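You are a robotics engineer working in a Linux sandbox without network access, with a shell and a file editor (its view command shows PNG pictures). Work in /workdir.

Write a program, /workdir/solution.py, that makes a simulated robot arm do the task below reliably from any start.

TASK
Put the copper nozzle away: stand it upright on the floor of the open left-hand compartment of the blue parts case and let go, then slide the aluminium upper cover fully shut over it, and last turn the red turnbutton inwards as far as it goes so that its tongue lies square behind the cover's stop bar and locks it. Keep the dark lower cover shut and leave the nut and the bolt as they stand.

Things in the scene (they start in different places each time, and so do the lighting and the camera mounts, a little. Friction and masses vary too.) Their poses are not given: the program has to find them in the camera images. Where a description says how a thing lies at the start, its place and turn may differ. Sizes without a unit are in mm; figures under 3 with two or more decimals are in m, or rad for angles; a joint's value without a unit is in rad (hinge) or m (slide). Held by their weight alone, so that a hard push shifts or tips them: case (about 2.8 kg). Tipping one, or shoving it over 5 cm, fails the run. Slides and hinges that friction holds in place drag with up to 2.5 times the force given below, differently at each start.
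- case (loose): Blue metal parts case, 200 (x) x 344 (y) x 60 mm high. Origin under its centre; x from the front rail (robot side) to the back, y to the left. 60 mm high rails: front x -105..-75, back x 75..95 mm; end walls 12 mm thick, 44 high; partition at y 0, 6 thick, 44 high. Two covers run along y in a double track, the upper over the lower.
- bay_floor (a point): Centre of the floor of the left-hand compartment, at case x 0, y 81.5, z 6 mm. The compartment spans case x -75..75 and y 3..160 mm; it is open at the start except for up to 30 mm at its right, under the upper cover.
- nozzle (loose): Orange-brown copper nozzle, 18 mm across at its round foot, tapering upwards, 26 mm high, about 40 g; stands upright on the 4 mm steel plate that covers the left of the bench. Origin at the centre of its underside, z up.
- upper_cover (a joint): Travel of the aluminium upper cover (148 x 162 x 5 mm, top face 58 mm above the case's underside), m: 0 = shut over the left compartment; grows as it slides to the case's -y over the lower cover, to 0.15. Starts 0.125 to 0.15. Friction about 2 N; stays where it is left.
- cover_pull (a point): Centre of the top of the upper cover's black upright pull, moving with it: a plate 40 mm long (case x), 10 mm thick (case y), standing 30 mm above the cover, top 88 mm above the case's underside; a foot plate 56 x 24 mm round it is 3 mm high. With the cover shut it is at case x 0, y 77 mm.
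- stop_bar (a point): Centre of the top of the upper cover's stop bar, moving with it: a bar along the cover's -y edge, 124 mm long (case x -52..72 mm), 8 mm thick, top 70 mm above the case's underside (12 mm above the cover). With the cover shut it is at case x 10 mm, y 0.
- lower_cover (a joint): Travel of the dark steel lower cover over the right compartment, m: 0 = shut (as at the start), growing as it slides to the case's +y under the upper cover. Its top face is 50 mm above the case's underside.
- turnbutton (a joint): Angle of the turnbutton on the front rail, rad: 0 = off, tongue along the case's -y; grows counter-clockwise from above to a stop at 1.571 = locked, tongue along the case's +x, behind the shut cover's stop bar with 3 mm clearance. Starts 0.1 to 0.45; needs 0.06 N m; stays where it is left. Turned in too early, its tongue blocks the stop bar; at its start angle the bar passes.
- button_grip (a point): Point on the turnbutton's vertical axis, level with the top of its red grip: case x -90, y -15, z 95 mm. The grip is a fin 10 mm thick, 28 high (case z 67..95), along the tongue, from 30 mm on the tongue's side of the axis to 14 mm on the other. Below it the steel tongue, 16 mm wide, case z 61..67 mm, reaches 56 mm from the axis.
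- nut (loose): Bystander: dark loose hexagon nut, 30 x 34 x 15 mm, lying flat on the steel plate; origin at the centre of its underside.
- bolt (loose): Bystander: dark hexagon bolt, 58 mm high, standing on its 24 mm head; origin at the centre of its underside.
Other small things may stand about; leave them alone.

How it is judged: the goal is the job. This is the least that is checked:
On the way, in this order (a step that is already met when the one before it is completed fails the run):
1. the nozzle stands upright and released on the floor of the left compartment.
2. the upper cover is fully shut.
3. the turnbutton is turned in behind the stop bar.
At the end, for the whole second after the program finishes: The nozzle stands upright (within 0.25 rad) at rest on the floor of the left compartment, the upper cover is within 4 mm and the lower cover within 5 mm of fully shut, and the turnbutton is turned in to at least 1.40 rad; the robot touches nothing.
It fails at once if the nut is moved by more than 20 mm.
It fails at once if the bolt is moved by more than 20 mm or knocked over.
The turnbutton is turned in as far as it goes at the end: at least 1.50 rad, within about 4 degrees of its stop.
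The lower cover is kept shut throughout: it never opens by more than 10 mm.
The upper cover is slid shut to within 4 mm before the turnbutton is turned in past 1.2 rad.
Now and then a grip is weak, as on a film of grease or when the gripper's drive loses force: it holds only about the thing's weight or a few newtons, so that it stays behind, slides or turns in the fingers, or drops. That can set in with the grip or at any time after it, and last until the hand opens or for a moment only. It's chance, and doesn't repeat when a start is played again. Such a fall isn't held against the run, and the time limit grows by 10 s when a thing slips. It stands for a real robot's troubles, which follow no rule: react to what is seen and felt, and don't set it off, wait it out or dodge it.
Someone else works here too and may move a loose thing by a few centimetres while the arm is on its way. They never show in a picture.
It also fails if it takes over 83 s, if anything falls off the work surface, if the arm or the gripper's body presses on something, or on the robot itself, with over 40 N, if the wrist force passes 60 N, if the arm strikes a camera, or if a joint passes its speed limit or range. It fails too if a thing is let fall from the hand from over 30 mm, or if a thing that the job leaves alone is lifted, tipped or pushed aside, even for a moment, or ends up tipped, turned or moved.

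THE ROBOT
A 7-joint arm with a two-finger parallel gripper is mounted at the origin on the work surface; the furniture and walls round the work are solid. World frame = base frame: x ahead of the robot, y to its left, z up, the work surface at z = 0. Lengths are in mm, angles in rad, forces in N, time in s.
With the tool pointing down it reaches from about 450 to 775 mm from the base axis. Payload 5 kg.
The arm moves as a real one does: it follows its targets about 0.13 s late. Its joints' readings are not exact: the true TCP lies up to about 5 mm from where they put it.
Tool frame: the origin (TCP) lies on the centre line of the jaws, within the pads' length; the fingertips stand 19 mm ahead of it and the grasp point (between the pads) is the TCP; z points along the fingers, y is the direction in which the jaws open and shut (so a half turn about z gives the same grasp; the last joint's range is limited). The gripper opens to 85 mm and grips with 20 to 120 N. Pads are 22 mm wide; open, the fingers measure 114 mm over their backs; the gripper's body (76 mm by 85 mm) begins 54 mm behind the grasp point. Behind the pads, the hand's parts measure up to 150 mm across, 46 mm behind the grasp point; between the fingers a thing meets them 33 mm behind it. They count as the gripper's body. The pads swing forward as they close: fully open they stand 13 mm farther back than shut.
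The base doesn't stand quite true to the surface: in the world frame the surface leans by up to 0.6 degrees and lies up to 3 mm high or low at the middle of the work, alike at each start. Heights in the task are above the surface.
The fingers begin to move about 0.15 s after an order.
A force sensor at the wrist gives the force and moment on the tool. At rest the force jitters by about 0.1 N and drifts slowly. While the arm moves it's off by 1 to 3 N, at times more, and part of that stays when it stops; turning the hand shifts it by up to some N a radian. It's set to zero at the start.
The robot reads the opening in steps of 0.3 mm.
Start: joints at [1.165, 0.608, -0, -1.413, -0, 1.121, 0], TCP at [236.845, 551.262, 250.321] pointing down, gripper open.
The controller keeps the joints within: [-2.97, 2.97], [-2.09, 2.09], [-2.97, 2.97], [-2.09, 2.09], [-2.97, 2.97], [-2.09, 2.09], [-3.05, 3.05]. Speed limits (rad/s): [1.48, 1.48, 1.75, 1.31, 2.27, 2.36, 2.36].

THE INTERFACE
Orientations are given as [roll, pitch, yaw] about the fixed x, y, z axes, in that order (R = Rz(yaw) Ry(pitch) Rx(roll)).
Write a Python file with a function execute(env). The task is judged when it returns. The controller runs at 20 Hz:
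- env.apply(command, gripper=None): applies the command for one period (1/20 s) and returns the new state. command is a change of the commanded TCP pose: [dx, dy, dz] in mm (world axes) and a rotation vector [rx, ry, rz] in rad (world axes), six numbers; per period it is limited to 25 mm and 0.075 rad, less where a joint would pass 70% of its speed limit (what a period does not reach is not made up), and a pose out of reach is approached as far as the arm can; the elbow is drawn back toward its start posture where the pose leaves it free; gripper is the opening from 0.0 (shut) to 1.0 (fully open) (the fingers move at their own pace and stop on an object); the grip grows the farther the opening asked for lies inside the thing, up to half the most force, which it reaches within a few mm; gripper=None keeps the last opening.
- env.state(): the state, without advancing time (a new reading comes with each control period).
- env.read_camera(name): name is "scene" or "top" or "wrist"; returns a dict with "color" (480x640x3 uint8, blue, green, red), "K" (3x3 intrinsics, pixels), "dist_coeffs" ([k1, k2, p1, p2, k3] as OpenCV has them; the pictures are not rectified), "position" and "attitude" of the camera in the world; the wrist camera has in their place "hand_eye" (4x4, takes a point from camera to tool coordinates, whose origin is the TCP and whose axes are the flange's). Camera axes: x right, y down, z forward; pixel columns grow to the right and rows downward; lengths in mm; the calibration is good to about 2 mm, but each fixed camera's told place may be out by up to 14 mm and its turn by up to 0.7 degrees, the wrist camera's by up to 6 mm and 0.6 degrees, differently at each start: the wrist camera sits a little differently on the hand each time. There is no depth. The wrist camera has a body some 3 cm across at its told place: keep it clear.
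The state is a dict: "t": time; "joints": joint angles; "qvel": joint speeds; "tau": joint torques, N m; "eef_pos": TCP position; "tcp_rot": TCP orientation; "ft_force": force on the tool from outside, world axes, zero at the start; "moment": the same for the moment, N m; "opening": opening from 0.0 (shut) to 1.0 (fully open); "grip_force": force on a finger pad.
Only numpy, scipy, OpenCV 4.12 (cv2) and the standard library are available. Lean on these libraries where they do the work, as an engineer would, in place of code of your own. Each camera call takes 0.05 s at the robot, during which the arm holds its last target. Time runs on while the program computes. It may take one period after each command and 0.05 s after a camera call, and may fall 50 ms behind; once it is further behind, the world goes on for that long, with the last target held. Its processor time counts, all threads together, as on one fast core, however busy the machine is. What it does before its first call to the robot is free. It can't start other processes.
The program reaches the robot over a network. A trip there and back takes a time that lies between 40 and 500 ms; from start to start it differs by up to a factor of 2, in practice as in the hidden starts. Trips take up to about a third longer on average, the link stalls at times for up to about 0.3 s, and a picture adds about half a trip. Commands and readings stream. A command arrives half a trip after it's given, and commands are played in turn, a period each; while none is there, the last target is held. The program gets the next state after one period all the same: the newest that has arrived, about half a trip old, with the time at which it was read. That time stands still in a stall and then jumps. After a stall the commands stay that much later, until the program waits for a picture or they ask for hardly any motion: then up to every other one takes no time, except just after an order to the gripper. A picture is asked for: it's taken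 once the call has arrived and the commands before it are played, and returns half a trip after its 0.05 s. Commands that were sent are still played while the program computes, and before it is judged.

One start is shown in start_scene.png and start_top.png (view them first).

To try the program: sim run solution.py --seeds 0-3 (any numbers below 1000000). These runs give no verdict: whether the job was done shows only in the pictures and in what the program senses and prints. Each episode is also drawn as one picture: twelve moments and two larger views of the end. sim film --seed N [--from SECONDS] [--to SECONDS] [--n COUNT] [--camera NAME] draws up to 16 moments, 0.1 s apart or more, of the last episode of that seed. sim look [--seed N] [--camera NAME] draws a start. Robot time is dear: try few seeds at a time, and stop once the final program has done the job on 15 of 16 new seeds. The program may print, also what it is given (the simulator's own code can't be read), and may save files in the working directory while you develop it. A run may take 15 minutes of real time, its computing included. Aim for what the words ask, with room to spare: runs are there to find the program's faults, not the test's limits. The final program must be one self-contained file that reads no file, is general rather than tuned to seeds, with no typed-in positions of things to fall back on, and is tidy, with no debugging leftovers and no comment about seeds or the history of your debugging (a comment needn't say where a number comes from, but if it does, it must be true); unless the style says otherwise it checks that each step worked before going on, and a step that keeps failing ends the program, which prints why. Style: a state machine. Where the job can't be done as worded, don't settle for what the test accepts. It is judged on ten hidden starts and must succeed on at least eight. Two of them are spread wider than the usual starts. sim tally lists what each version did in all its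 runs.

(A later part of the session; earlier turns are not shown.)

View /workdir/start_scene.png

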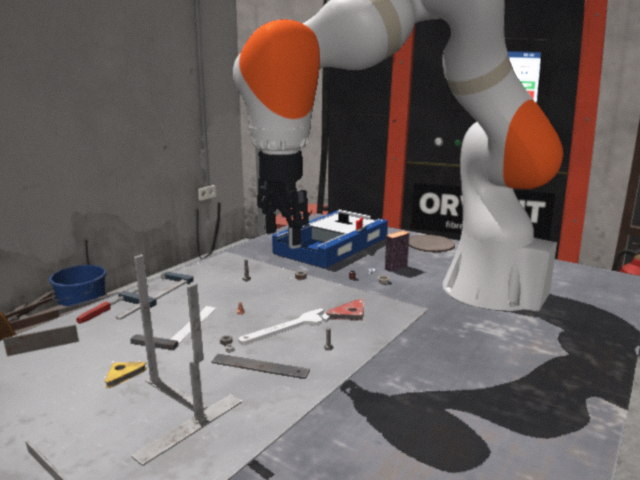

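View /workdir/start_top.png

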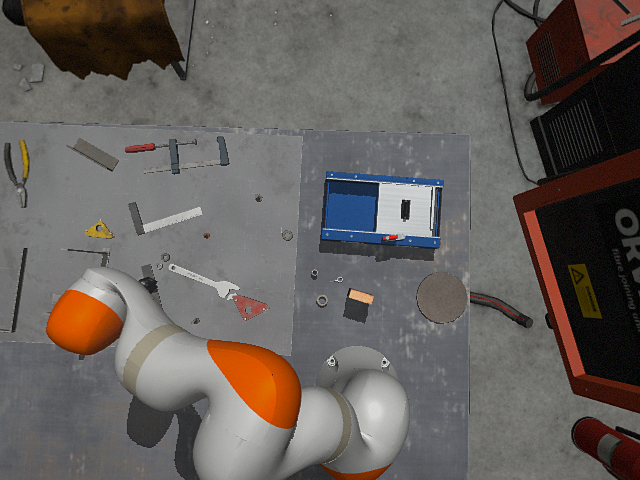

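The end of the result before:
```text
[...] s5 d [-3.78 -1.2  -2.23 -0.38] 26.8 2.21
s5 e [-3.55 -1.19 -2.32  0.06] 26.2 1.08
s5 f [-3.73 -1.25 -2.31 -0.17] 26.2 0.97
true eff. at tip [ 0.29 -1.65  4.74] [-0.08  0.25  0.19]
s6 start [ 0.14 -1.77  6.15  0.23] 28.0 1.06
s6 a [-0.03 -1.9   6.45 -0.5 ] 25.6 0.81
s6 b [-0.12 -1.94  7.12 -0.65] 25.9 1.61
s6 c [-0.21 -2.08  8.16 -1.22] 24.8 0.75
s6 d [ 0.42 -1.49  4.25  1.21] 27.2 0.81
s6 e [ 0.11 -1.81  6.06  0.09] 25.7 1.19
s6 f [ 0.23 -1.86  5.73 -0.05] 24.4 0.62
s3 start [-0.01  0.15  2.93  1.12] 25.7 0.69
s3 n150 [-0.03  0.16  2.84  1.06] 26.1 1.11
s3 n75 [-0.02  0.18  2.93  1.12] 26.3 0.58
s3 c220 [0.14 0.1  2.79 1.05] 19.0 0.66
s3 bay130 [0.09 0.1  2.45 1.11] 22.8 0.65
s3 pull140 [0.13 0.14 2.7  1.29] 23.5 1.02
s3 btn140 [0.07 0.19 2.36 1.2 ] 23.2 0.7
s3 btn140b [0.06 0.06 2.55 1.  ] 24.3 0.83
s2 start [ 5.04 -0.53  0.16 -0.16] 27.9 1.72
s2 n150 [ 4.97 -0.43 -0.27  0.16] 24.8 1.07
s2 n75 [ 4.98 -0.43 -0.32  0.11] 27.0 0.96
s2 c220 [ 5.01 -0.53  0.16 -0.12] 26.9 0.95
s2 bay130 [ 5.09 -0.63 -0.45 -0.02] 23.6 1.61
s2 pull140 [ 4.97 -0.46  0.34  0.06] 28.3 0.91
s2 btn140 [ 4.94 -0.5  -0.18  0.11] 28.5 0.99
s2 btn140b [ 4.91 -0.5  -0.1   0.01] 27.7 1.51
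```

```bash
cd /workdir; cat > t7.py <<'E'
exec(open('t6.py').read().split('data=[')[0])
def meas(c,P,N,d,rng=3):
    g=c['color'].astype(np.float32).mean(2)
    a=pj(c,P,d); T=np.cross(N,[1,0,0])
    n=pj(c,P+.1*N,d)-a; n/=np.linalg.norm(n,axis=1)[:,None]
    s=np.arange(-rng,rng+.01,.25); q=a[:,None]+n[:,None]*s[None,:,None]
    pr=map_coordinates(g,[q[...,1],q[...,0]],order=1)
    lo=pr[:,:3].mean(1,keepdims=True); hi=pr[:,-3:].mean(1,keepdims=True)
    return (1-np.clip((pr-lo)/(hi-lo),0,1)).sum(1)*.25-rng-.125
P,N=edges(10.27,42.64,44.64,5.56,.38)
for k in(0,1):
  for i in (1,2,5):
    o=meas(D2[k][i],P,N,X[k]); print(k,[round(float(np.median(z)),2) for z in np.split(o,np.cumsum([10,14,8,3,10,14,8]))], D2[k][i]['s']['opening'])
E
python3 t7.py
```

```text
0 [-0.05, -0.24, -0.05, -1.18, 1.2, 1.11, 0.74, -0.74] 1.001592505854801
0 [0.05, -0.23, 0.17, -1.31, 1.33, 1.03, 0.85, -0.78] 1.001592505854801
0 [-0.04, -0.22, 0.24, -0.76, 1.37, 1.08, 0.88, -1.06] 1.001592505854801
1 [0.17, -0.19, 0.24, -1.15, 1.45, 1.21, 0.48, -0.85] 1.001592505854801
1 [-0.11, -0.22, 0.22, -0.79, 1.71, 1.21, 0.76, -0.99] 1.001592505854801
1 [0.27, -0.21, 0.2, -1.33, 1.72, 1.18, 0.83, -0.88] 1.001592505854801
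```

```bash
cd /workdir; cat > solution.py <<'E'
"""Put the copper nozzle into the parts case, slide the cover shut and lock the turnbutton.

A state machine (class Job) runs the task; every step is checked by sight or touch.
The top camera gives rough places. All fine positions come from the wrist camera, whose
mount is first corrected against the finger pads it sees. Units: mm, rad, N, s.
"""
import itertools
from typing import NamedTuple

import cv2
import numpy as np
from scipy import ndimage
from scipy.optimize import least_squares
from scipy.spatial.transform import Rotation

UP = np.array([0.0, 0.0, 1.0])

# Arm and hand
PERIOD = 0.05
SHOULDER, UPPER_ARM, FOREARM, WRIST_TO_TCP = 360.0, 420.0, 400.0, 280.3
WRIST_SPAN = (418.0, 805.0)          # usable distance from shoulder to wrist
JOINT_SPEEDS = 0.6 * np.array([1.48, 1.48, 1.31, 2.27, 2.36, 2.36])  # joint 3 stays near 0
STROKE = 85.0
TIP = 19.7                           # nearly shut fingertips, ahead of the TCP
PAD_HALF_WIDTH = 11.0
CREEP_LEAD = 0.6                     # the arm is stiff: this lead bounds contact to about 20 N

# Case, in its own frame
SCREWS = np.array([(x, y, 60.5) for x in (85, -90) for y in (155, 85, -85, -155)])
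BAY_FLOOR = 6.0
BAY_SPOT = (0.0, 95.0)               # middle of the part that the open cover leaves free
PULL_SHUT_Y = 77.0
BUTTON_AXIS = np.array([-90.0, -15.0, 0.0])
BUTTON_STOP = np.pi / 2
FIN_THICKNESS = 10.0

# Nozzle
NOZZLE_RINGS = ((9.0, 0.0), (9.0, 7.0), (3.4, 26.0))  # radius and height of its rims
FOOT_DIAMETER, FOOT_MIDDLE = 18.0, 3.5
LYING_TILT = 1.86                    # of its axis from the vertical, resting on foot and tip
PLATE_TOP = 4.0

# Handling
NOZZLE_OPENING = 42.0
TIP_CLEARANCE = 2.2
RIGHTING_LEAN = 0.92                 # hand's lean when it picks up a lying nozzle to stand it
RELEASE_LEAN = 0.55                  # most lean with which the hand fits into the compartment
SELF_RIGHTING = 0.55                 # let go with less tilt than this, the nozzle stands up
TRAVEL_HEIGHT = 135.0                # TCP height at which the fingers clear everything
CARRY_HEIGHT = 104.0                 # TCP height at which the nozzle clears rails and bolt
MAX_VISITS = 6


class Failure(Exception):
    """The job cannot go on."""


def wrap(angle):
    return (angle + np.pi) % (2 * np.pi) - np.pi


def heading(angle):
    return np.array([np.cos(angle), np.sin(angle), 0.0])


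def azimuth(vector):
    return np.arctan2(vector[1], vector[0])


def at_height(point, z):
    return np.array([point[0], point[1], z])


def box_corners(xs, ys, zs):
    return np.array(list(itertools.product(xs, ys, zs)), float)


# ---------------------------------------------------------------- arm

class Pose(NamedTuple):
    """TCP pose: fingers down, turned by yaw, then leant about the jaw axis (> 0: camera up)."""
    position: np.ndarray
    yaw: float
    lean: float = 0.0

    def moved(self, offset):
        return self._replace(position=self.position + offset)

    def at_height(self, z):
        return self._replace(position=at_height(self.position, z))

    def blend(self, other, share):
        return Pose(*(a + (b - a) * share for a, b in zip(self, other)))

    def rotation(self):
        """Orientation, tipped a little where the wrist would be too near or too far."""
        rotation = Rotation.from_euler("ZXY", [self.yaw, np.pi, self.lean])
        wrist = wrist_centre(self.position, rotation)
        span = np.linalg.norm(wrist)
        tip = np.clip((np.clip(span, *WRIST_SPAN) - span) / WRIST_TO_TCP, -0.25, 0.25)
        return Rotation.from_rotvec(tip * heading(azimuth(wrist) + np.pi / 2)) * rotation

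    def joints(self):
        """Joints 1, 2, 4 (as a bend), 5, 6 and 7 with the elbow straight up."""
        rotation = self.rotation()
        wrist = wrist_centre(self.position, rotation)
        cosine = (wrist @ wrist - UPPER_ARM ** 2 - FOREARM ** 2) / (2 * UPPER_ARM * FOREARM)
        bend = np.arccos(np.clip(cosine, -1, 1))
        shoulder = (np.arctan2(np.hypot(*wrist[:2]), wrist[2])
                    - np.arctan2(FOREARM * np.sin(bend), UPPER_ARM + FOREARM * np.cos(bend)))
        forearm = Rotation.from_euler("ZY", [azimuth(wrist), shoulder + bend])
        hand = forearm.inv() * rotation * Rotation.from_euler("z", np.pi)
        return np.r_[azimuth(wrist), shoulder, bend, hand.as_euler("ZYZ")]

    def reachable(self):
        _, shoulder, bend, roll, pitch, twist = self.joints()
        return (shoulder < 1.9 and 0.25 < bend < 2.085 and abs(roll) < 1.9
                and 0.35 < pitch < 1.95 and abs(twist) < 2.8)


def wrist_centre(position, rotation):
    """Centre of the wrist, from the shoulder."""
    return position - rotation.apply([0, 0, WRIST_TO_TCP]) - SHOULDER * UP


def usable_yaw(yaw, position):
    """The same yaw, on the turn that keeps the last joint in its range."""
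    return azimuth(position) + wrap(yaw - azimuth(position))


class Arm:
    """Streams motions to the controller and keeps track of the commanded pose."""

    def __init__(self, env):
        self.env = env
        self.state = env.state()
        self.position = self.tcp
        self.rotation = self.attitude
        self.pose = Pose(self.tcp, self.state["tcp_rot"][2])
        self.mount_shift = np.zeros(3)

    @property
    def tcp(self):
        return np.array(self.state["eef_pos"])

    @property
    def attitude(self):
        return Rotation.from_euler("xyz", self.state["tcp_rot"])

    @property
    def force(self):
        return np.array(self.state["ft_force"])

    @property
    def opening(self):
        return self.state["opening"] * STROKE

    def step(self, pose=None, opening=None):
        """Command one period."""
        if pose is not None:
            self.pose = pose
        rotation = self.pose.rotation()
        command = np.r_[self.pose.position - self.position,
                        (rotation * self.rotation.inv()).as_rotvec()]
        self.state = self.env.apply(command, None if opening is None else opening / STROKE)
        self.position, self.rotation = self.pose.position, rotation

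    def move(self, goal, speed=400.0, opening=None, until=None):
        """Move smoothly in a straight line; False if `until` cut the move short."""
        start = self.pose
        path = np.array([start.blend(goal, share).joints() for share in np.linspace(0, 1, 7)])
        joint_time = 6 * np.max(np.abs(wrap(np.diff(path, axis=0))) / JOINT_SPEEDS)
        turn_time = np.hypot(goal.yaw - start.yaw, goal.lean - start.lean) / 1.3
        distance = np.linalg.norm(goal.position - start.position)
        cruise = max(distance / speed, joint_time, turn_time)
        ramp = min(0.4, max(cruise, 0.15))
        times = np.arange(0.5 * PERIOD, max(cruise, ramp) + ramp, PERIOD)
        pace = np.minimum(np.minimum(times, times[::-1]) / ramp, 1.0)
        for share in np.cumsum(pace) / pace.sum():
            self.step(start.blend(goal, share), opening)
            opening = None
            if until is not None and until():
                return False
        return True

    def travel(self, goal, height=TRAVEL_HEIGHT, opening=None, **options):
        """Go to a pose by way of a safe height."""
        if self.pose.position[2] < height - 1:
            if not self.move(self.pose.at_height(height), **options):
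                return False
        if goal.position[2] < height - 1:
            if not self.move(goal.at_height(height), opening=opening, **options):
                return False
        return self.move(goal, opening=opening, **options)

    def settle(self):
        """Wait until the arm rests at its pose, making up what the controller left out."""
        for _ in range(3):
            resting, time = 0, self.state["t"]
            for _ in range(50):
                self.step()
                gap = np.linalg.norm(self.tcp - self.position)
                turn = (self.attitude * self.rotation.inv()).magnitude()
                if gap < 0.25 and turn < 0.002:
                    return
                if self.state["t"] > time:
                    time = self.state["t"]
                    resting = resting + 1 if np.abs(self.state["qvel"]).max() < 0.012 else 0
                if resting >= 14:
                    break
            if gap < 2.0 and turn < 0.01:
                return
            goal = self.pose
            self.position, self.rotation = self.tcp, self.attitude
            self.pose = Pose(self.tcp, *self._yaw_and_lean())
            self.move(goal, speed=100.0)
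        raise Failure("the arm does not reach its commanded pose")

    def _yaw_and_lean(self):
        yaw, _, lean = (self.attitude * Rotation.from_euler("x", np.pi)).as_euler("ZXY")
        return self.pose.yaw + wrap(yaw - self.pose.yaw), -lean

    def creep(self, direction, distance, force, lead=CREEP_LEAD):
        """Feel forward until something pushes back with `force`; False if nothing did."""
        start, origin, baseline = self.pose, self.tcp, self.force
        ordered = 0.0
        for _ in range(int(60 + 40 * distance)):
            done = (self.tcp - origin) @ direction
            if (baseline - self.force) @ direction > force:
                self.step(start.moved(done * direction))
                return True
            if done > distance - 0.2:
                break
            ordered = min(ordered + lead / 3, done + lead, distance)
            self.step(start.moved(ordered * direction))
        return False

    def grip(self, opening):
        """Order an opening and wait until the fingers are there or have stopped on something."""
        closing = opening < self.opening
        self.step(opening=opening)
        pressing = 0
        for _ in range(30):
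            self.step()
            pressing += closing and self.state["grip_force"] > 8
            if abs(self.opening - opening) < 0.8 or pressing >= 5:
                return

    def look(self):
        """Wrist picture, taken at rest."""
        self.settle()
        shot = self.env.read_camera("wrist")
        self.state = self.env.state()
        mount = np.array(shot["hand_eye"])
        return View(shot, self.attitude.as_matrix() @ mount[:3, :3],
                    self.tcp + self.attitude.apply(mount[:3, 3] + self.mount_shift))

    def look_from_top(self):
        shot = self.env.read_camera("top")
        return View(shot, Rotation.from_euler("xyz", shot["attitude"]).as_matrix(),
                    np.array(shot["position"]))


# ---------------------------------------------------------------- pictures

class View:
    """A rectified picture with its camera's pose."""

    def __init__(self, shot, rotation, position):
        self.K = np.array(shot["K"])
        self.rotation, self.position = rotation, position
        rectified = cv2.undistort(shot["color"], self.K, np.array(shot["dist_coeffs"]))
        self.colour = cv2.GaussianBlur(rectified.astype(np.float32), (3, 3), 0.5)
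        self.grey = cv2.cvtColor(self.colour, cv2.COLOR_BGR2GRAY)
        blue, _, red = cv2.split(self.colour)
        self.warmth = (red - blue) / (red + blue + 15)  # hardly changed by shadows

    def project(self, points):
        rays = (points - self.position) @ self.rotation @ self.K.T
        return rays[..., :2] / rays[..., 2:]

    def on_plane(self, pixels, z):
        pixels = np.asarray(pixels, float)
        homogeneous = np.concatenate([pixels, np.ones_like(pixels[..., :1])], axis=-1)
        rays = homogeneous @ np.linalg.inv(self.K).T @ self.rotation.T
        return self.position + rays * (z - self.position[2]) / rays[..., 2:]

    def scale(self, point):
        """Pixels per mm at a point."""
        return self.K[0, 0] / ((point - self.position) @ self.rotation[:, 2])


def sample(image, pixels, outside=0.0):
    return ndimage.map_coordinates(image, [pixels[..., 1], pixels[..., 0]], order=1, cval=outside)


def blobs(mask, smallest, largest):
    """Pixel lists (column, row) of the mask's connected parts within an area range."""
    count, labels, stats, _ = cv2.connectedComponentsWithStats(mask.astype(np.uint8), connectivity=4)
    found = []
    for label in range(1, count):
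        left, top, width, height, area = stats[label]
        if smallest <= area <= largest:
            inside = labels[top:top + height, left:left + width] == label
            found.append(np.argwhere(inside)[:, ::-1] + (left, top))
    return found


OUTLINE_DIRECTIONS = np.array([heading(a)[:2] for a in np.arange(24) * np.pi / 12]).T


def outline(pixels):
    """How far a set of image points extends in each direction: its convex outline."""
    return (pixels @ OUTLINE_DIRECTIONS).max(axis=0)


def blob_outline(pixels):
    return outline(pixels) + 0.3


def rms(values):
    return float(np.sqrt(np.mean(np.square(values))))


def pad_edges():
    """Points on the edges of the open hand's black pad faces, their tangents and outward sides."""
    half_width, inner, outer, tip = 10.0, 42.4, 44.3, 5.5
    points, tangents, outwards = [], [], []
    for side in (-1, 1):
        for start, end, outward in (
                ((half_width - 2, inner, tip), (2 - half_width, inner, tip), -1),
                ((half_width, outer, tip - 3), (half_width, outer, tip - 28), 1),
                ((-half_width, inner, tip - 4), (-half_width, inner, tip - 20), -1)):
            line = np.linspace(start, end, 14) * (1, side, 1)
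            points += list(line)
            tangents += [line[1] - line[0]] * len(line)
            outwards += [(0, side * outward, 0)] * len(line)
    return np.array(points), np.array(tangents), np.array(outwards)


def measure_mount_shift(view, tcp, attitude):
    """Shift of the wrist camera from where the view has it (tool axes); None if unclear."""
    points, tangents, outwards = pad_edges()

    def pixels(tool_points):
        return view.project(tool_points @ attitude.as_matrix().T + tcp)

    normals = (pixels(points + tangents) - pixels(points))[:, ::-1] * (1, -1)
    normals *= np.sign(np.sum(normals * (pixels(points + outwards) - pixels(points)), 1))[:, None]
    normals /= np.linalg.norm(normals, axis=1)[:, None]

    shifts = np.mgrid[-8:9, -8:9, -8:9:2].reshape(3, -1).T
    tried, dark = pixels(points - shifts[:, None]), np.minimum(view.grey, 55)
    contrast = sample(dark, tried + 2 * normals) - sample(dark, tried - 2 * normals)
    shift = shifts[np.argmax(contrast.mean(axis=1))].astype(float)

    steps = np.linspace(-3.5, 3.5, 29)
    for _ in range(3):
        guess = pixels(points - shift)
        profiles = sample(view.grey, guess[:, None] + normals[:, None] * steps[:, None])
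        low, high = profiles[:, :3].mean(1, keepdims=True), profiles[:, -3:].mean(1, keepdims=True)
        clear = (high - low)[:, 0] > 15
        if clear.mean() < 0.6:
            return None
        darkness = 1 - np.clip((profiles - low) / np.maximum(high - low, 1), 0, 1)
        edges = guess + normals * (darkness.sum(1, keepdims=True) - len(steps) / 2) * 0.25
        fit = least_squares(lambda s: np.sum((pixels(points - s) - edges) * normals, 1)[clear],
                            shift, loss="soft_l1", f_scale=0.3)
        shift = fit.x
    return shift if np.median(np.abs(fit.fun)) < 0.6 else None


# ---------------------------------------------------------------- the case

class Case:
    """Pose of the case: x, y, z, yaw and two small tilts."""

    def __init__(self, parameters):
        self.parameters = np.array(parameters, float)
        self.origin, self.yaw = self.parameters[:3], self.parameters[3]
        self.axes = Rotation.from_euler("zyx", self.parameters[3:]).as_matrix()

    def world(self, points):
        return np.asarray(points, float) @ self.axes.T + self.origin

    def local(self, points):
        return (points - self.origin) @ self.axes

    def pose(self, point, turn=0.0):
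        return Pose(self.world(point), self.yaw + turn)

    def in_bay(self, point):
        x, y, z = self.local(point)
        return abs(x) < 72 and 6 < y < 157 and abs(z - BAY_FLOOR) < 12

    def heights(self, points):
        """World height of the open case over each point: -inf in the bay, nan off the case."""
        x, y, _ = np.moveaxis(self.local(points), -1, 0)
        top = np.where((x > -106) & (x < 96) & (np.abs(y) < 173), 60.0, np.nan)
        top[(np.abs(x) < 72) & (y > 33) & (y < 158)] = -np.inf
        top[(np.abs(x) < 24) & (y > -82) & (y < -40)] = 88.0
        top[(x > -102) & (x < -70) & (y > -50) & (y < 3)] = 95.0
        return top + self.origin[2]


def find_case_roughly(view):
    """The case from its blue outline, with its front rail towards the robot."""
    mask = cv2.morphologyEx((view.warmth < -0.3).astype(np.uint8), cv2.MORPH_CLOSE, np.ones((7, 7)))
    for pixels in sorted(blobs(mask, 1500, 20000), key=len, reverse=True):
        centre, (a, b), degrees = cv2.minAreaRect(view.on_plane(pixels, 55)[:, :2].astype(np.float32))
        if abs(max(a, b) - 344) < 40 and abs(min(a, b) - 200) < 35:
            yaw = wrap(2 * np.radians(degrees + 90 * (a > b))) / 2
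            return Case([*(at_height(centre, 0) + 5 * heading(yaw)), yaw, 0, 0])
    return None


def find_case(view, guess):
    """The case from the screw heads in its rails, near a guess; None if they are not seen."""
    heads = []
    for pixels in blobs(view.warmth > -0.25, 12, 500):
        centre = pixels.mean(axis=0)
        place = view.on_plane(centre, guess.origin[2] + SCREWS[0, 2])
        extent = np.ptp(pixels, axis=0) + 1
        width = np.sqrt(4 * len(pixels) / np.pi) / view.scale(place)
        if 4 < width < 10 and len(pixels) > 0.62 * extent.prod() and extent.max() < 1.6 * extent.min():
            heads.append((centre, complex(*place[:2])))
    if len(heads) < 2:
        return None
    centres, seen = (np.array(column) for column in zip(*heads))

    model, best = SCREWS[:, 0] + 1j * SCREWS[:, 1], None
    for i, j in itertools.combinations(range(len(seen)), 2):
        for k, m in itertools.permutations(range(len(model)), 2):
            turn = (seen[i] - seen[j]) / (model[k] - model[m])
            origin = seen[i] - turn * model[k]
            drift = abs(origin - complex(*guess.origin[:2]))
            if abs(abs(turn) - 1) < 0.07 and drift < 80 and abs(wrap(np.angle(turn) - guess.yaw)) < 0.4:
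                gaps = np.abs(seen[:, None] - (origin + turn * model))
                pairs = np.argwhere(gaps < 5)
                if best is None or (len(pairs), -drift) > best[0]:
                    best = (len(pairs), -drift), pairs, origin, np.angle(turn)
    if best is None:
        return None
    _, pairs, origin, yaw = best

    def errors(parameters):
        misses = view.project(Case(parameters).world(SCREWS[pairs[:, 1]])) - centres[pairs[:, 0]]
        return np.r_[misses.ravel(), (parameters[4:] - guess.parameters[4:]) * 30]

    fit = least_squares(errors, [origin.real, origin.imag, guess.origin[2], yaw, *guess.parameters[4:]],
                        x_scale=[1, 1, 1, 0.01, 0.01, 0.01], loss="soft_l1", f_scale=0.5)
    return Case(fit.x) if rms(fit.fun) < 1.0 else None


def fit_part(view, candidates, corners, starts):
    """Value of the one parameter with which corners(value) best explains one of the blobs."""
    best = (2.5, None)
    for pixels in candidates:
        seen = blob_outline(pixels)

        def errors(value):
            return outline(view.project(corners(value[0]))) - seen

        start = min(starts, key=lambda value: rms(errors([value])))
        if rms(errors([start])) < 15:
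            fit = least_squares(errors, [start], loss="soft_l1")
            if rms(fit.fun) < best[0]:
                best = (rms(fit.fun), fit.x[0])
    return best[1]


def find_cover_travel(view, case):
    """How far the upper cover is open, from its black pull."""
    pull = np.vstack([box_corners((-27.7, 27.7), (-11.7, 11.7), (58, 61)),
                      box_corners((-20, 20), (-5, 5), (84,)), box_corners((-18, 18), (-2, 2), (88,))])
    return fit_part(view, blobs(view.colour.max(axis=2) < 55, 400, 15000),
                    lambda travel: case.world(pull + (0, PULL_SHUT_Y - travel, 0)),
                    np.arange(0.0, 160.0, 5.0))


def find_button_angle(view, case):
    """The turnbutton's angle, from its red fin."""
    fin = np.vstack([box_corners((-5, 5), (-28.5, 12.5), (67, 93.5)),
                     box_corners((-3.5, 3.5), (-30, 14), (67, 93.5)),
                     box_corners((-3.5, 3.5), (-28.5, 12.5), (95,))])
    _, green, red = cv2.split(view.colour)
    return fit_part(view, blobs((red - green) / (red + green + 15) > 0.35, 200, 12000),
                    lambda angle: case.world(Rotation.from_euler("z", angle).apply(fin) + BUTTON_AXIS),
                    np.arange(0.0, 1.7, 0.2))


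# ---------------------------------------------------------------- the nozzle

NOZZLE_POINTS = np.array([radius * heading(a) + z * UP
                          for radius, z in NOZZLE_RINGS for a in np.arange(24) * np.pi / 12])


class Nozzle(NamedTuple):
    """Centre of the nozzle's underside; tilt of its axis from the vertical, and which way."""
    origin: np.ndarray
    tilt: float = 0.0
    bearing: float = 0.0

    @property
    def upright(self):
        return abs(self.tilt) < 0.25

    @property
    def rotation(self):
        return Rotation.from_euler("ZY", [self.bearing, self.tilt])

    def points(self):
        return self.rotation.apply(NOZZLE_POINTS) + self.origin

    def foot(self):
        return self.origin + self.rotation.apply(FOOT_MIDDLE * UP)

    def floor(self):
        return self.points()[:, 2].min()


def copper_blobs(view, z):
    """Blobs of about the nozzle's colour and size, with their places on the plane z."""
    found = []
    for pixels in blobs(view.warmth > 0.16, 8, 5000):
        place = view.on_plane(pixels.mean(axis=0), z)
        blue, green, red = np.median(view.colour[pixels[:, 1], pixels[:, 0]], axis=0)
        area = len(pixels) / view.scale(place) ** 2
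        length = (np.ptp(pixels, axis=0).max() + 1) / view.scale(place)
        if 0.12 < (green - blue) / max(red - blue, 1) < 0.65 and 90 < area < 900 and length < 55:
            found.append((pixels, place))
    return found


def nozzle_candidates(view):
    """Places of the coppery spots in the top picture that the arm can reach, likeliest first."""
    def unlikeness(blob):
        pixels, place = blob
        warmth = np.percentile(view.warmth[pixels[:, 1], pixels[:, 0]], 75)
        standing = outline(view.project(Nozzle(at_height(place, PLATE_TOP)).points()))
        return np.std(standing - blob_outline(pixels)) + 8 * max(0.3 - warmth, 0) + (place[1] < 150)

    return [place for _, place in sorted(copper_blobs(view, PLATE_TOP + 10), key=unlikeness)
            if place[0] > 150 and 340 < np.hypot(*place[:2]) < 830]


def fit_nozzle(sightings, start, height_weight):
    """Pose that explains the (view, blob) sightings best, and the error left in pixels."""
    outlines = [(view, blob_outline(pixels)) for view, pixels in sightings]

    def errors(values):
        nozzle = Nozzle(values[:3], *values[3:])
        points = nozzle.points()
        return np.concatenate([outline(view.project(points)) - seen for view, seen in outlines]
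                              + [[(values[2] - start.origin[2]) * height_weight,
                                  (nozzle.tilt - start.tilt) * 5]])

    values = start.origin if start.upright else np.r_[start.origin, start.tilt, start.bearing]
    fit = least_squares(errors, values, x_scale="jac", ftol=1e-3, max_nfev=15)
    return Nozzle(fit.x[:3], *fit.x[3:]), rms(fit.fun)


def find_nozzle(views, near, radius):
    """The nozzle, standing or lying within `radius` of a point in all the views, or None."""
    per_view = [sorted(((np.linalg.norm(place - near), index, view, pixels)
                        for index, (pixels, place) in enumerate(copper_blobs(view, near[2]))
                        if np.linalg.norm(place - near) < radius))[:3] for view in views]
    best = (1.0, None)
    for choice in itertools.product(*per_view):
        sightings = [(view, pixels) for _, _, view, pixels in choice]
        view, pixels = sightings[-1]
        place = view.on_plane(pixels.mean(axis=0), near[2])
        starts = [Nozzle(place - 8 * UP)] + [Nozzle(place - 10 * heading(bearing), LYING_TILT, bearing)
                                             for bearing in np.arange(4) * np.pi / 2]
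        for start in starts:
            nozzle, error = fit_nozzle(sightings, start, 0.03)
            if error < best[0] and -15 < nozzle.floor() < 80:
                best = (error, nozzle)
            if best[0] < 0.4 and best[1].upright:
                return best[1]
    return best[1]


def refind_nozzle(view, nozzle):
    """The nozzle from one close view, if it is still about where it was."""
    for pixels, place in copper_blobs(view, nozzle.foot()[2]):
        if np.linalg.norm(place - nozzle.foot()) < 25:
            found, error = fit_nozzle([(view, pixels)], nozzle, 20.0)
            if error < 1.3 and abs(wrap(found.bearing - nozzle.bearing)) < 0.3:
                return found
    return None


class Hold(NamedTuple):
    """The nozzle in the hand: middle of its foot along tool x and z, and its turn about the jaw axis."""
    x: float
    z: float
    turn: float

    def points(self):
        upright = (NOZZLE_POINTS - FOOT_MIDDLE * UP) * (1, -1, -1)
        return Rotation.from_euler("y", self.turn).apply(upright) + (self.x, 0, self.z)


def find_hold(view, tcp, attitude, expected):
    """How the nozzle sits between the pads now; None if it is not seen there."""
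    centre = view.project(tcp + attitude.apply([expected.x, 0, expected.z]))
    near = [pixels for pixels in blobs(view.warmth > 0.16, 400, 5000)
            if np.linalg.norm(pixels.mean(axis=0) - centre) < 45]
    if not near:
        return None
    seen = blob_outline(max(near, key=len))

    def errors(values):
        misses = outline(view.project(tcp + attitude.apply(Hold(*values).points()))) - seen
        return np.r_[misses, (values - expected) * (0.8, 0.8, 1.0)]

    fits = []
    for turn in (0.0, -1.0, 1.0, np.pi):
        fits.append(least_squares(errors, np.add(expected, (0, 0, turn)), loss="soft_l1", ftol=1e-3))
        if rms(fits[-1].fun) < 1.2:
            break
    x, z, turn = min(fits, key=lambda fit: fit.cost).x
    return Hold(x, z, wrap(turn))


# ---------------------------------------------------------------- room for the hand

def hand_points():
    """Points that fill the half-open hand, its camera and the wrist, in the tool frame."""
    boxes = (((-11, 11), (-36, 36), (-10, 19)), ((-17, 17), (-46, 46), (-30, -10)),
             ((-20, 20), (-64, 64), (-80, -35)), ((-38, 38), (-43, 43), (-170, -54)),
             ((60, 98), (-37, 0), (-142, -104)))
    return np.vstack([box_corners(*(np.linspace(low, high, int((high - low) / 9) + 2)
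                                    for low, high in box)) for box in boxes])


HAND_POINTS = hand_points()


class Surroundings:
    """Distance to the things round a point. What no view shows to be bare counts as tall."""
    CELL, REACH, LOW, TALL = 5.0, 200.0, 14.0, 64.0

    def __init__(self, views, centre, case):
        steps = np.arange(-self.REACH, self.REACH + 1, self.CELL)
        floor = min(centre[2], 12.0)
        self.corner = at_height(centre - self.REACH, floor)
        ground = box_corners(steps + centre[0], steps + centre[1], [floor]).reshape(len(steps), -1, 3)
        top = np.min([self._heights(view, ground) for view in views], axis=0) + floor
        top[np.linalg.norm((ground - centre)[..., :2], axis=-1) < 22] = -np.inf
        on_case = case.heights(ground)
        top = np.where(np.isnan(on_case), top, on_case)
        levels = floor + np.arange(0.0, 130.0, self.CELL)
        self.distance = ndimage.distance_transform_edt(levels > top[..., None], sampling=self.CELL)

    def _heights(self, view, ground):
        """Dark or coloured things may be tall; bright ones are flat steel tools."""
        small = cv2.resize(view.grey, None, fx=0.25, fy=0.25, interpolation=cv2.INTER_AREA)
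        background = cv2.resize(cv2.medianBlur(small.astype(np.uint8), 25), view.grey.shape[::-1])
        ratio = view.grey / np.maximum(background, 1)
        tall = (ratio < 0.7) | (view.grey < 35) | (np.abs(view.warmth) > 0.2)
        heights = np.where(tall, self.TALL, np.where(ratio > 1.3, self.LOW, -self.TALL))
        heights = cv2.dilate(cv2.medianBlur(heights.astype(np.float32), 3), np.ones((7, 7)))
        return sample(heights, view.project(ground), outside=self.TALL)

    def clearance(self, pose):
        cells = (pose.position + pose.rotation().apply(HAND_POINTS) - self.corner) / self.CELL
        return ndimage.map_coordinates(self.distance, cells.T, order=1, mode="nearest").min()


def lowest_pad_corner(rotation):
    """Offset from the TCP to the lowest edge of the pads round the nozzle."""
    corners = rotation.apply(box_corners((-PAD_HALF_WIDTH, PAD_HALF_WIDTH), (0,), (TIP,)))
    return corners[np.argmin(corners[:, 2])]


def grasp_pose(nozzle, yaw, lean=0.0):
    """Pose with the pads at the nozzle's foot and the fingertips just clear of the floor."""
    pose = Pose(nozzle.foot(), usable_yaw(yaw, nozzle.origin), lean)
    corner = lowest_pad_corner(pose.rotation())
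    reference = corner if lean else pose.rotation().apply([0, 0, TIP])
    return pose._replace(position=at_height(nozzle.foot() - reference,
                                            nozzle.floor() + TIP_CLEARANCE - corner[2]))


def righting_grasp(nozzle):
    return grasp_pose(nozzle, nozzle.bearing + np.pi, RIGHTING_LEAN)


def release_pose(hold, spot, yaw, lean):
    """Pose at which the held nozzle, or else a pad, just meets the floor at a spot."""
    pose = Pose(spot, usable_yaw(yaw, spot), lean)
    rotation = pose.rotation()
    lowest = min(rotation.apply(hold.points())[:, 2].min(), lowest_pad_corner(rotation)[2])
    return pose.moved(-at_height(rotation.apply([hold.x, 0, hold.z]), lowest))


# ---------------------------------------------------------------- the job

class Job:
    """The state machine: each state is a method that returns the next state, or None at the end."""

    def __init__(self, env):
        self.arm = Arm(env)
        self.case = None          # latest estimate
        self.candidates = []      # places still to be searched for the nozzle
        self.overviews = []       # wide pictures of the place where the nozzle was last found
        self.nozzle = None
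        self.grasp = None
        self.hold = None
        self.held_opening = None
        self.home = None          # the nozzle's first place and its surroundings
        self.travel = None        # of the upper cover
        self.angle = None         # of the turnbutton
        self.trouble = "nothing"

    def run(self):
        state, visits = self.survey, {}
        try:
            while state is not None:
                name = state.__name__
                visits[name] = visits.get(name, 0) + 1
                if visits[name] > MAX_VISITS:
                    raise Failure(f"'{name}' keeps failing; last trouble: {self.trouble}")
                self.say(name)
                state = state()
            self.say("done: the nozzle is put away, the cover shut and the turnbutton locked")
        except Failure as failure:
            self.say(f"giving up: {failure}")

    def say(self, text):
        print(f"[{self.arm.state['t']:5.1f} s] {text}")

    def retry(self, trouble, state):
        self.trouble = trouble
        self.say(f"  {trouble}")
        return state

    def look_at_case(self):
        """Wrist picture that updates the case's pose; None if the case is not made out."""
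        view = self.arm.look()
        case = find_case(view, self.case)
        if case is None:
            return None
        self.case = case
        return view

    def nozzle_lost(self):
        return self.arm.opening < self.held_opening - 2.0

    def let_go(self, opening):
        """Open the fingers and draw them straight up."""
        self.arm.grip(opening)
        self.arm.move(self.arm.pose.at_height(TRAVEL_HEIGHT), speed=250.0)

    # -- finding things

    def survey(self):
        """Rough places of case and nozzle from the top camera."""
        view = self.arm.look_from_top()
        self.case = find_case_roughly(view)
        self.candidates = nozzle_candidates(view)
        if self.case is None or not self.candidates:
            return self.retry("the top camera does not show both case and nozzle", self.survey)
        return self.calibrate

    def calibrate(self):
        """Correct the wrist camera's mount against the open pads."""
        arm = self.arm
        shift = measure_mount_shift(arm.look(), arm.tcp, arm.attitude)
        if shift is None:
            arm.move(arm.pose.moved(40 * heading(0.0)))
            return self.retry("the pads do not stand out from the background", self.calibrate)
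        arm.mount_shift = shift
        return self.locate_nozzle

    def locate_nozzle(self):
        """Triangulate the nozzle from two wrist views and plan the grasp."""
        arm, near = self.arm, self.candidates[0]
        yaw = 0.5 * azimuth(near)
        over = Pose(at_height(near, TRAVEL_HEIGHT + max(near[2] - 40, 0)), yaw)
        side = 45 * heading(yaw + np.pi / 2)
        side *= np.sign(side @ (arm.tcp - near)) or 1.0
        views = []
        for offset in (side, -side):
            arm.travel(over.moved(offset), opening=NOZZLE_OPENING)
            views.append(arm.look())
        self.nozzle = find_nozzle(views, near, 100.0)
        if self.nozzle is None:
            moved = find_nozzle(views[1:], near, 150.0)
            if moved is not None:
                self.candidates[0] = moved.foot()
                return self.retry("the nozzle has moved", self.locate_nozzle)
            self.candidates.pop(0)
            return self.retry("no nozzle here", self.locate_nozzle if self.candidates else self.search)
        self.candidates[0] = self.nozzle.foot()
        if self.nozzle.upright and self.case.in_bay(self.nozzle.origin):
            return self.inspect_bay

        spot = at_height(self.nozzle.origin, self.nozzle.floor())
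        around = Surroundings(views + self.overviews, spot, self.case)
        if self.home is None:
            self.home = spot, around
        self.grasp = self.plan_grasp(around)
        if self.grasp is None:
            return self.retry("there is no room for the hand round the nozzle", self.locate_nozzle)
        return self.pick

    def plan_grasp(self, around):
        nozzle = self.nozzle
        if nozzle.upright:
            yaws = self.arm.pose.yaw + np.arange(-6, 7) * np.pi / 12
        else:
            righting = righting_grasp(nozzle)
            if righting.reachable() and around.clearance(righting) > 8:
                return righting
            yaws = (nozzle.bearing, nozzle.bearing + np.pi)
        poses = [pose for pose in (grasp_pose(nozzle, yaw) for yaw in yaws) if pose.reachable()]
        best = max(poses, default=None, key=lambda pose: (min(around.clearance(pose), 25)
                                                          - abs(pose.yaw - self.arm.pose.yaw)))
        return best if best is not None and around.clearance(best) > 2 else None

    def search(self):
        """Look for the nozzle from high up: where it was lost, over the case, and where it first stood."""
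        arm = self.arm
        places = [arm.pose.position, self.case.world([0, 60, 0])]
        if self.home is not None:
            places.append(self.home[0])
        places += [1.2 * places[0], 0.8 * places[0]]
        for place in places:
            place = np.clip(np.hypot(*place[:2]), 400, 740) * heading(azimuth(place))
            arm.travel(Pose(at_height(place, 230.0), 0.5 * azimuth(place)), opening=STROKE)
            view = arm.look()
            self.case = find_case(view, self.case) or self.case
            nozzle = find_nozzle([view], at_height(place, 15.0), 330.0)
            if nozzle is not None:
                self.candidates, self.overviews = [nozzle.foot()], [view]
                return self.locate_nozzle
        raise Failure("the nozzle is nowhere to be seen")

    # -- the nozzle

    def pick(self):
        """Check the nozzle's place from close by, then grip its foot."""
        arm = self.arm
        arm.travel(self.grasp.moved(45 * UP), speed=300.0)
        nozzle = refind_nozzle(arm.look(), self.nozzle)
        if nozzle is None or np.linalg.norm(nozzle.foot() - self.nozzle.foot()) > 6:
            return self.retry("the nozzle has moved", self.locate_nozzle)
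        yaw = self.grasp.yaw + nozzle.bearing - self.nozzle.bearing
        grasp = grasp_pose(nozzle, yaw, self.grasp.lean)
        unloaded = arm.force

        def blocked():
            return np.linalg.norm(arm.force - unloaded) > 12

        if not arm.move(grasp, speed=70.0, until=blocked):
            self.let_go(NOZZLE_OPENING)
            return self.retry("the fingers met something beside the nozzle", self.locate_nozzle)
        arm.settle()
        arm.grip(FOOT_DIAMETER - 3.5)
        if abs(arm.opening - FOOT_DIAMETER) > 2.0 or arm.state["grip_force"] < 8:
            self.let_go(NOZZLE_OPENING)
            return self.retry("no firm grip on the nozzle's foot", self.locate_nozzle)
        self.held_opening = arm.opening
        to_tool = arm.attitude.inv()
        foot, axis = to_tool.apply(nozzle.foot() - arm.tcp), to_tool.apply(nozzle.rotation.apply(UP))
        self.hold = Hold(foot[0], foot[2], np.arctan2(-axis[0], -axis[2]))
        return self.carry if self.can_stand() else self.lay_down

    def can_stand(self):
        return abs(self.hold.turn) < RELEASE_LEAN + SELF_RIGHTING

    def carry_height(self):
        """High enough for the way to the bay: higher from beyond the pull and the turnbutton."""
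        start = self.arm.pose.position
        near_knobs = self.case.local(start)[1] < 60
        return max(TRAVEL_HEIGHT if near_knobs else CARRY_HEIGHT, start[2])

    def carry(self):
        """Bring the nozzle over the compartment and look at both."""
        arm, height = self.arm, self.carry_height()
        over = self.case.pose([*BAY_SPOT, 0]).at_height(height)
        if not arm.travel(over, height, speed=280.0, until=self.nozzle_lost):
            return self.retry("the nozzle slipped out of the hand", self.search)
        view = self.look_at_case()
        if view is None:
            arm.move(over.at_height(height + 50), until=self.nozzle_lost)
            view = self.look_at_case()
        hold = view and find_hold(view, arm.tcp, arm.attitude, self.hold)
        if self.nozzle_lost():
            return self.retry("the nozzle slipped out of the hand", self.search)
        if hold is None:
            return self.retry("cannot make out the case and the held nozzle", self.carry)
        self.hold = hold
        return self.place if self.can_stand() else self.retry("the nozzle turned in the hand", self.lay_down)

    def place(self):
        """Stand the nozzle on the compartment's floor."""
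        lean = np.clip(-self.hold.turn, -RELEASE_LEAN, RELEASE_LEAN)
        if abs(lean) < 0.15:
            spot, yaw, lean = BAY_SPOT, self.case.yaw, 0.0
        else:  # the hand leans out over the low left end wall
            spot, yaw = (0.0, 72.0), self.case.yaw - np.sign(lean) * np.pi / 2
        if not self.set_down(release_pose(self.hold, self.case.world([*spot, BAY_FLOOR]), yaw, lean)):
            return self.retry("the nozzle was not set down", self.search)
        return self.inspect_bay

    def lay_down(self):
        """Lay a toppled nozzle on the plate so that the hand can take it at a slant."""
        home, around = self.home
        turn = self.hold.turn
        lean = np.clip(np.sign(turn) * LYING_TILT - turn, -0.3, 0.3)
        options = []
        for offset in box_corners((-40, 0, 40), (-40, 0, 40), (0,)):
            for bearing in azimuth(home) + np.pi / 2 + np.add.outer((0, np.pi), (-0.6, 0, 0.6)).ravel():
                righting = righting_grasp(Nozzle(home + offset + 10.5 * UP, LYING_TILT, bearing))
                release = release_pose(self.hold, home + offset, bearing + np.pi * (turn > 0), lean)
                if righting.reachable() and release.reachable():
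                    room = min(around.clearance(righting), around.clearance(release), 25)
                    options.append((room - 2 * abs(release.yaw - self.arm.pose.yaw), room, release))
        _, room, release = max(options, key=lambda option: option[0], default=(0, 0, None))
        if room < 5:
            raise Failure("there is no room on the plate to stand the toppled nozzle up")
        self.overviews = []
        if not self.set_down(release, self.carry_height()):
            return self.retry("the nozzle was not laid down", self.search)
        self.candidates = [at_height(release.position, home[2] + 10)]
        return self.locate_nozzle

    def set_down(self, release, height=None):
        """Lower the nozzle until it is felt to touch, and let go; False if it was lost on the way."""
        arm = self.arm
        height = arm.pose.position[2] if height is None else height
        if np.linalg.norm((release.position - arm.pose.position)[:2]) < 6 and not release.lean:
            height = -np.inf
        if not arm.travel(release.moved(3.5 * UP), height, speed=200.0, until=self.nozzle_lost):
            return False
        arm.settle()
        touched = not self.nozzle_lost() and arm.creep(-UP, 14.0, 3.0)
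        if not touched and not self.nozzle_lost():
            raise Failure("found no floor under the nozzle")
        arm.step(arm.pose.moved(0.2 * UP))
        self.let_go(NOZZLE_OPENING)
        return True

    def inspect_bay(self):
        """See the whole case: the nozzle must stand in the compartment."""
        self.arm.travel(self.case.pose([-5, 15, 190]), opening=NOZZLE_OPENING)
        view = self.look_at_case()
        if view is None:
            return self.retry("cannot make out the case", self.inspect_bay)
        nozzle = find_nozzle([view], self.case.world([0, 85, BAY_FLOOR + 8]), 120.0)
        if nozzle is None:
            return self.retry("the nozzle is not in the compartment", self.search)
        if not (nozzle.upright and self.case.in_bay(nozzle.origin)):
            self.candidates, self.overviews = [nozzle.foot()], [view]
            return self.retry("the nozzle does not stand in the compartment", self.locate_nozzle)
        self.travel = find_cover_travel(view, self.case)
        if self.travel is None:
            return self.retry("cannot make out the cover's pull", self.inspect_bay)
        return self.slide_cover

    # -- the cover

    def pull_pose(self, travel, above=0.0):
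        """Pads either side of the pull, their tips 8 mm above its foot plate."""
        return self.case.pose([0, PULL_SHUT_Y - travel, 69 + TIP + above])

    def slide_cover(self):
        """Take the pull loosely between the pads and push it until the end stop is felt."""
        arm = self.arm
        arm.travel(self.pull_pose(self.travel, 50.0), opening=NOZZLE_OPENING)
        view = self.look_at_case()
        travel = view and find_cover_travel(view, self.case)
        if travel is None:
            return self.retry("cannot make out the cover's pull", self.inspect_cover)
        if abs(travel - self.travel) > 4 or np.linalg.norm(self.pull_pose(travel, 50.0).position - arm.tcp) > 8:
            arm.move(self.pull_pose(travel, 50.0))
        arm.move(self.pull_pose(travel), speed=120.0, opening=30.0)
        arm.settle()
        slack = 2.0
        arm.grip(FIN_THICKNESS + 2 * slack)
        along, unloaded = self.case.axes[:, 1], arm.force

        def jammed():
            return np.linalg.norm(arm.force - unloaded) > 18

        short = min(travel, 4.0)
        if arm.move(self.pull_pose(short - slack), speed=90.0, until=jammed):
            arm.settle()
            drag = (unloaded - arm.force) @ along
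            arm.creep(along, short + 3.5, max(9.0 - drag, 3.5), lead=1.2)
        arm.move(arm.pose.moved(-slack * along))
        self.let_go(30.0)
        return self.inspect_cover

    def inspect_cover(self):
        """The cover must be shut before the turnbutton is touched."""
        self.arm.travel(self.case.pose([-40, 0, 185]), opening=STROKE)
        view = self.look_at_case()
        travel = view and find_cover_travel(view, self.case)
        angle = view and find_button_angle(view, self.case)
        if travel is None or angle is None:
            return self.retry("cannot make out the pull and the turnbutton", self.inspect_cover)
        self.travel, self.angle = travel, angle
        self.say(f"  cover {travel:.1f} mm open, turnbutton at {angle:.2f} rad")
        if travel > 2.0:
            return self.retry(f"the cover is still {travel:.1f} mm open", self.slide_cover)
        return None if angle > BUTTON_STOP - 0.045 else self.turn_button

    # -- the turnbutton

    def fin_pose(self, angle, above=0.0):
        """Pads on the middle of the fin, their tips 6 mm above the tongue."""
        turn = angle - np.pi / 2
        return self.case.pose(BUTTON_AXIS + 8 * heading(turn) + (73 + TIP + above) * UP, turn)

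    def turn_button(self):
        """Grip the fin and turn it about its axis until the stop is felt."""
        arm = self.arm
        arm.travel(self.fin_pose(self.angle, 50.0), opening=NOZZLE_OPENING)
        view = self.look_at_case()
        angle = view and find_button_angle(view, self.case)
        if angle is None:
            return self.retry("cannot make out the turnbutton", self.inspect_cover)
        if np.linalg.norm(self.fin_pose(angle, 50.0).position - arm.tcp) > 6:
            arm.move(self.fin_pose(angle, 50.0))
        arm.move(self.fin_pose(angle), speed=120.0, opening=28.0)
        arm.settle()
        unloaded, free_torque = arm.force, arm.state["moment"][2]
        arm.grip(FIN_THICKNESS - 1.5)

        lag = self.case.yaw - np.pi / 2
        for _ in range(200):
            reached = arm.state["tcp_rot"][2] - lag
            torque = free_torque - arm.state["moment"][2]
            if (torque > 0.5 or np.linalg.norm(arm.force - unloaded) > 35
                    or reached > BUTTON_STOP + 0.1):
                break
            rate = np.clip(2.5 * (BUTTON_STOP - 0.05 - angle), 0.12, 0.8)
            angle = min(angle + rate * PERIOD, max(reached + 0.06, BUTTON_STOP - 0.05), BUTTON_STOP + 0.11)
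            arm.step(self.fin_pose(angle))
        self.let_go(28.0)
        self.trouble = "the turnbutton is not at its stop"
        return self.inspect_cover


def execute(env):
    Job(env).run()
E
cat > harness.py <<'E'

# ---- development logging
import pickle as _pk, time as _tm
class _Env:
    def __init__(s,e): s.e=e; s.log=[]; s.pics=[]
    def state(s): return s.e.state()
    def apply(s,c,g=None):
        st=s.e.apply(c,g); s.log.append((np.array(c),g,st)); return st
    def read_camera(s,n):
        c=s.e.read_camera(n); s.pics.append((n,c,s.e.state())); return c
def execute(env):
    e=_Env(env); j=Job(e); marks=[]; say=j.say
    def say2(t): marks.append((j.arm.state['t'],t)); say(t)
    j.say=say2
    if 'HOOK' in globals(): HOOK(j)
    name='d/r_%d.pkl'%(_tm.time()*1000%1e10); print(name)
    try: j.run()
    finally: _pk.dump((e.pics,e.log,marks,j.arm.mount_shift),open(name,'wb'))
E
cat > t8.py <<'E'
import solution as S, numpy as np, pickle, glob, time
from solution import *
np.set_printoptions(precision=2,suppress=True,linewidth=170)
def view(c,sh=np.zeros(3),rv=np.zeros(3)):
    s=c['s']; A=Rotation.from_euler('xyz',s['tcp_rot']); H=c['hand_eye']
    return View(c,A.as_matrix()@Rotation.from_rotvec(rv).as_matrix()@H[:3,:3],s['eef_pos']+A.apply(H[:3,3]+sh)),s['eef_pos'],A
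for f in sorted(glob.glob('d/p[12]*')):
    P=pickle.load(open(f,'rb'))[0]; c=P[0]
    top=View(c,Rotation.from_euler('xyz',c['attitude']).as_matrix(),c['position'])
    case=find_case_roughly(top); cand=nozzle_candidates(top); print(f,case.parameters,cand)
    t=time.process_time(); sh=measure_mount_shift(*view(P[1])); print('shift',sh,time.process_time()-t)
    for c in P[2:]:
        if 'hand_eye' not in c: continue
        t=time.process_time()
        v=view(c,sh)[0]; k=find_case(v,case)
        print('  ',c['tag'],measure_mount_shift(*view(c)) if c['s']['opening']>.99 else '',k and k.parameters*[1,1,1,1,100,100],k and find_cover_travel(v,k),k and find_button_angle(v,k),round(time.process_time()-t,2))
    if 'p1' in f:
        V=[view(P[i],sh)[0] for i in (2,3,6)]
        for vs in ([V[0]],[V[1]],[V[2]],V[::2]):
            t=time.process_time(); n=find_nozzle(vs,cand[0],100); print(n,time.process_time()-t, fit_nozzle([(v,copper_blobs(v,15)[0][0]) for v in vs],n,.03)[1] if n else '')
E
python3 t8.py
```

```text
d/p1_215237651.pkl [548.21 -39.36   0.     0.02   0.     0.  ] [array([435.35, 468.63,  14.  ])]
shift [-0.65 -0.24  2.35] 0.26209550299999984
   n150 [-0.72 -0.27  2.21] None None None 0.2
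   n75 [-0.67 -0.23  2.31] None None None 0.17
   n75h  None None None 0.05
   n75c  None None None 0.04
   touch  None None None 0.03
   c220 [-0.67 -0.24  2.22] [549.76 -21.93   3.96   0.02  -0.51   0.4 ] 140.9536964109226 0.3151211242936372 0.28
   bay130 [-0.7  -0.26  2.17] [549.96 -22.02   3.5    0.02  -0.67   0.31] 141.15038112769676 None 0.27
   pull140 [-0.72 -0.28  2.55] [550.13 -22.48   4.16   0.02  -0.51   0.46] 141.2347365250072 None 0.28
   btn140 [-0.64 -0.25  2.23] [550.83 -21.79   3.99   0.02  -1.08   0.36] 141.1504173407674 None 0.28
   btn140b [-0.7  -0.25  2.18] [549.8  -22.45   3.25   0.02   0.01   0.28] 141.17322758034572 0.3188687157493556 0.22
Nozzle(origin=array([419.56, 507.25,  -1.02]), tilt=0.0, bearing=0.0) 0.014849853999999496 0.20315739706792196
Nozzle(origin=array([420.34, 507.03,   2.62]), tilt=0.0, bearing=0.0) 0.013811343999999615 0.18293231906008492
Nozzle(origin=array([421.98, 506.81,   5.38]), tilt=0.0, bearing=0.0) 0.012635073000000219 0.22162933313422417
Nozzle(origin=array([421.79, 506.91,   5.02]), tilt=0.0, bearing=0.0) 0.10739396600000006 0.4487392279943042
d/p1_215240564.pkl [568.93 -36.69   0.    -0.25   0.     0.  ] [array([639.16, 245.41,  14.  ])]
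shift [ 4.11 -0.85 -0.3 ] 0.2997145809999999
   n150 [ 4.12 -0.79 -0.49] None None None 0.13
   n75 [ 4.05 -0.81 -0.35] None None None 0.16
   n75h  None None None 0.04
   n75c  None None None 0.03
   touch  None None None 0.04
   c220 [ 4.05 -0.85 -0.42] [560.59 -37.7    3.66  -0.25  -0.81  -0.51] 142.1200747280718 0.24716204104786718 0.28
   bay130 [ 4.06 -0.86 -0.45] [559.89 -36.49   3.22  -0.25  -0.62  -0.01] None None 0.28
   pull140 [ 4.05 -0.82 -0.29] [561.   -37.65   3.38  -0.25  -0.86  -0.55] 142.12896480536028 None 0.35
   btn140 [ 4.06 -0.86 -0.43] [560.22 -36.43   2.95  -0.25  -0.25  -0.12] 142.15728156478107 0.2515830568805092 0.29
   btn140b [ 4.06 -0.85 -0.4 ] [560.15 -37.67   2.84  -0.25   0.08  -0.32] 142.3360860968317 0.24621922332157492 0.32
Nozzle(origin=array([643.41, 234.8 ,   6.71]), tilt=0.0, bearing=0.0) 0.011051508999999626 0.23012938366946778
Nozzle(origin=array([643.29, 235.18,   7.21]), tilt=0.0, bearing=0.0) 0.011711573999999558 0.28475690569578443
Nozzle(origin=array([643.62, 235.21,   7.58]), tilt=0.0, bearing=0.0) 0.011640621999999823 0.3434763445445028
Nozzle(origin=array([643.51, 234.98,   7.1 ]), tilt=0.0, bearing=0.0) 0.017504188999999393 0.3131715929813097
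d/p2_215523044.pkl [ 576.81 -116.16    0.     -0.15    0.      0.  ] [array([593.84, 380.28,  14.  ])]
shift [-4.47 -1.45 -2.43] 0.16846936600000006
   a [-4.43 -1.5  -2.68] [ 585.36 -114.16    3.72   -0.14   -0.89   -0.1 ] 136.96404597439357 0.30201828214733223 0.33
   b [-4.44 -1.49 -2.62] [ 584.87 -114.25    4.07   -0.14   -0.62   -0.27] 137.16770176600673 0.35652390124369476 0.28
   c [-4.36 -1.46 -2.57] [ 585.66 -114.22    3.43   -0.14   -0.95   -0.13] 137.44182537917072 0.26476398579292754 0.27
   d [-4.45 -1.51 -2.84] [ 586.24 -114.84    3.98   -0.14   -0.9    -0.04] 137.20039344708226 None 0.21
   e [-4.4  -1.49 -2.63] [ 585.39 -113.48    3.64   -0.14   -0.78   -0.09] None 0.36385623461207045 0.17
   f [-4.5  -1.56 -2.22] [ 584.92 -113.84    3.67   -0.14   -0.81   -0.04] None None 0.18
   touch  None None None 0.03
d/p2_215524577.pkl [ 605.55 -132.09    0.     -0.09    0.      0.  ] [array([637.94, 272.77,  14.  ])]
shift [-0.3  -1.89  4.16] 0.15481794499999957
   a [-0.14 -1.86  4.16] [ 605.04 -122.53    4.35   -0.09   -0.6     0.39] 130.02985505263283 0.3636016308444549 0.18
   b [-0.24 -1.88  4.02] [ 605.04 -123.05    4.87   -0.09   -0.55    0.12] 129.96598328516532 0.43120790639438034 0.17
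   c [-0.22 -1.86  4.22] [ 605.01 -122.45    4.09   -0.09   -0.56    0.37] 130.2689260063221 0.3368627917179749 0.17
   d [-0.54 -1.98  3.87] [ 605.22 -124.24    4.82   -0.09   -0.25   -0.34] 130.04272630515823 None 0.17
   e [-0.27 -1.87  4.06] [ 606.12 -122.16    4.22   -0.09   -0.82    0.37] 130.09456922766205 0.40158673899259073 0.18
   f [-0.34 -1.91  4.  ] [ 605.35 -122.83    4.32   -0.09   -0.5     0.09] 129.86809564279295 None 0.17
   touch  None None None 0.03
```

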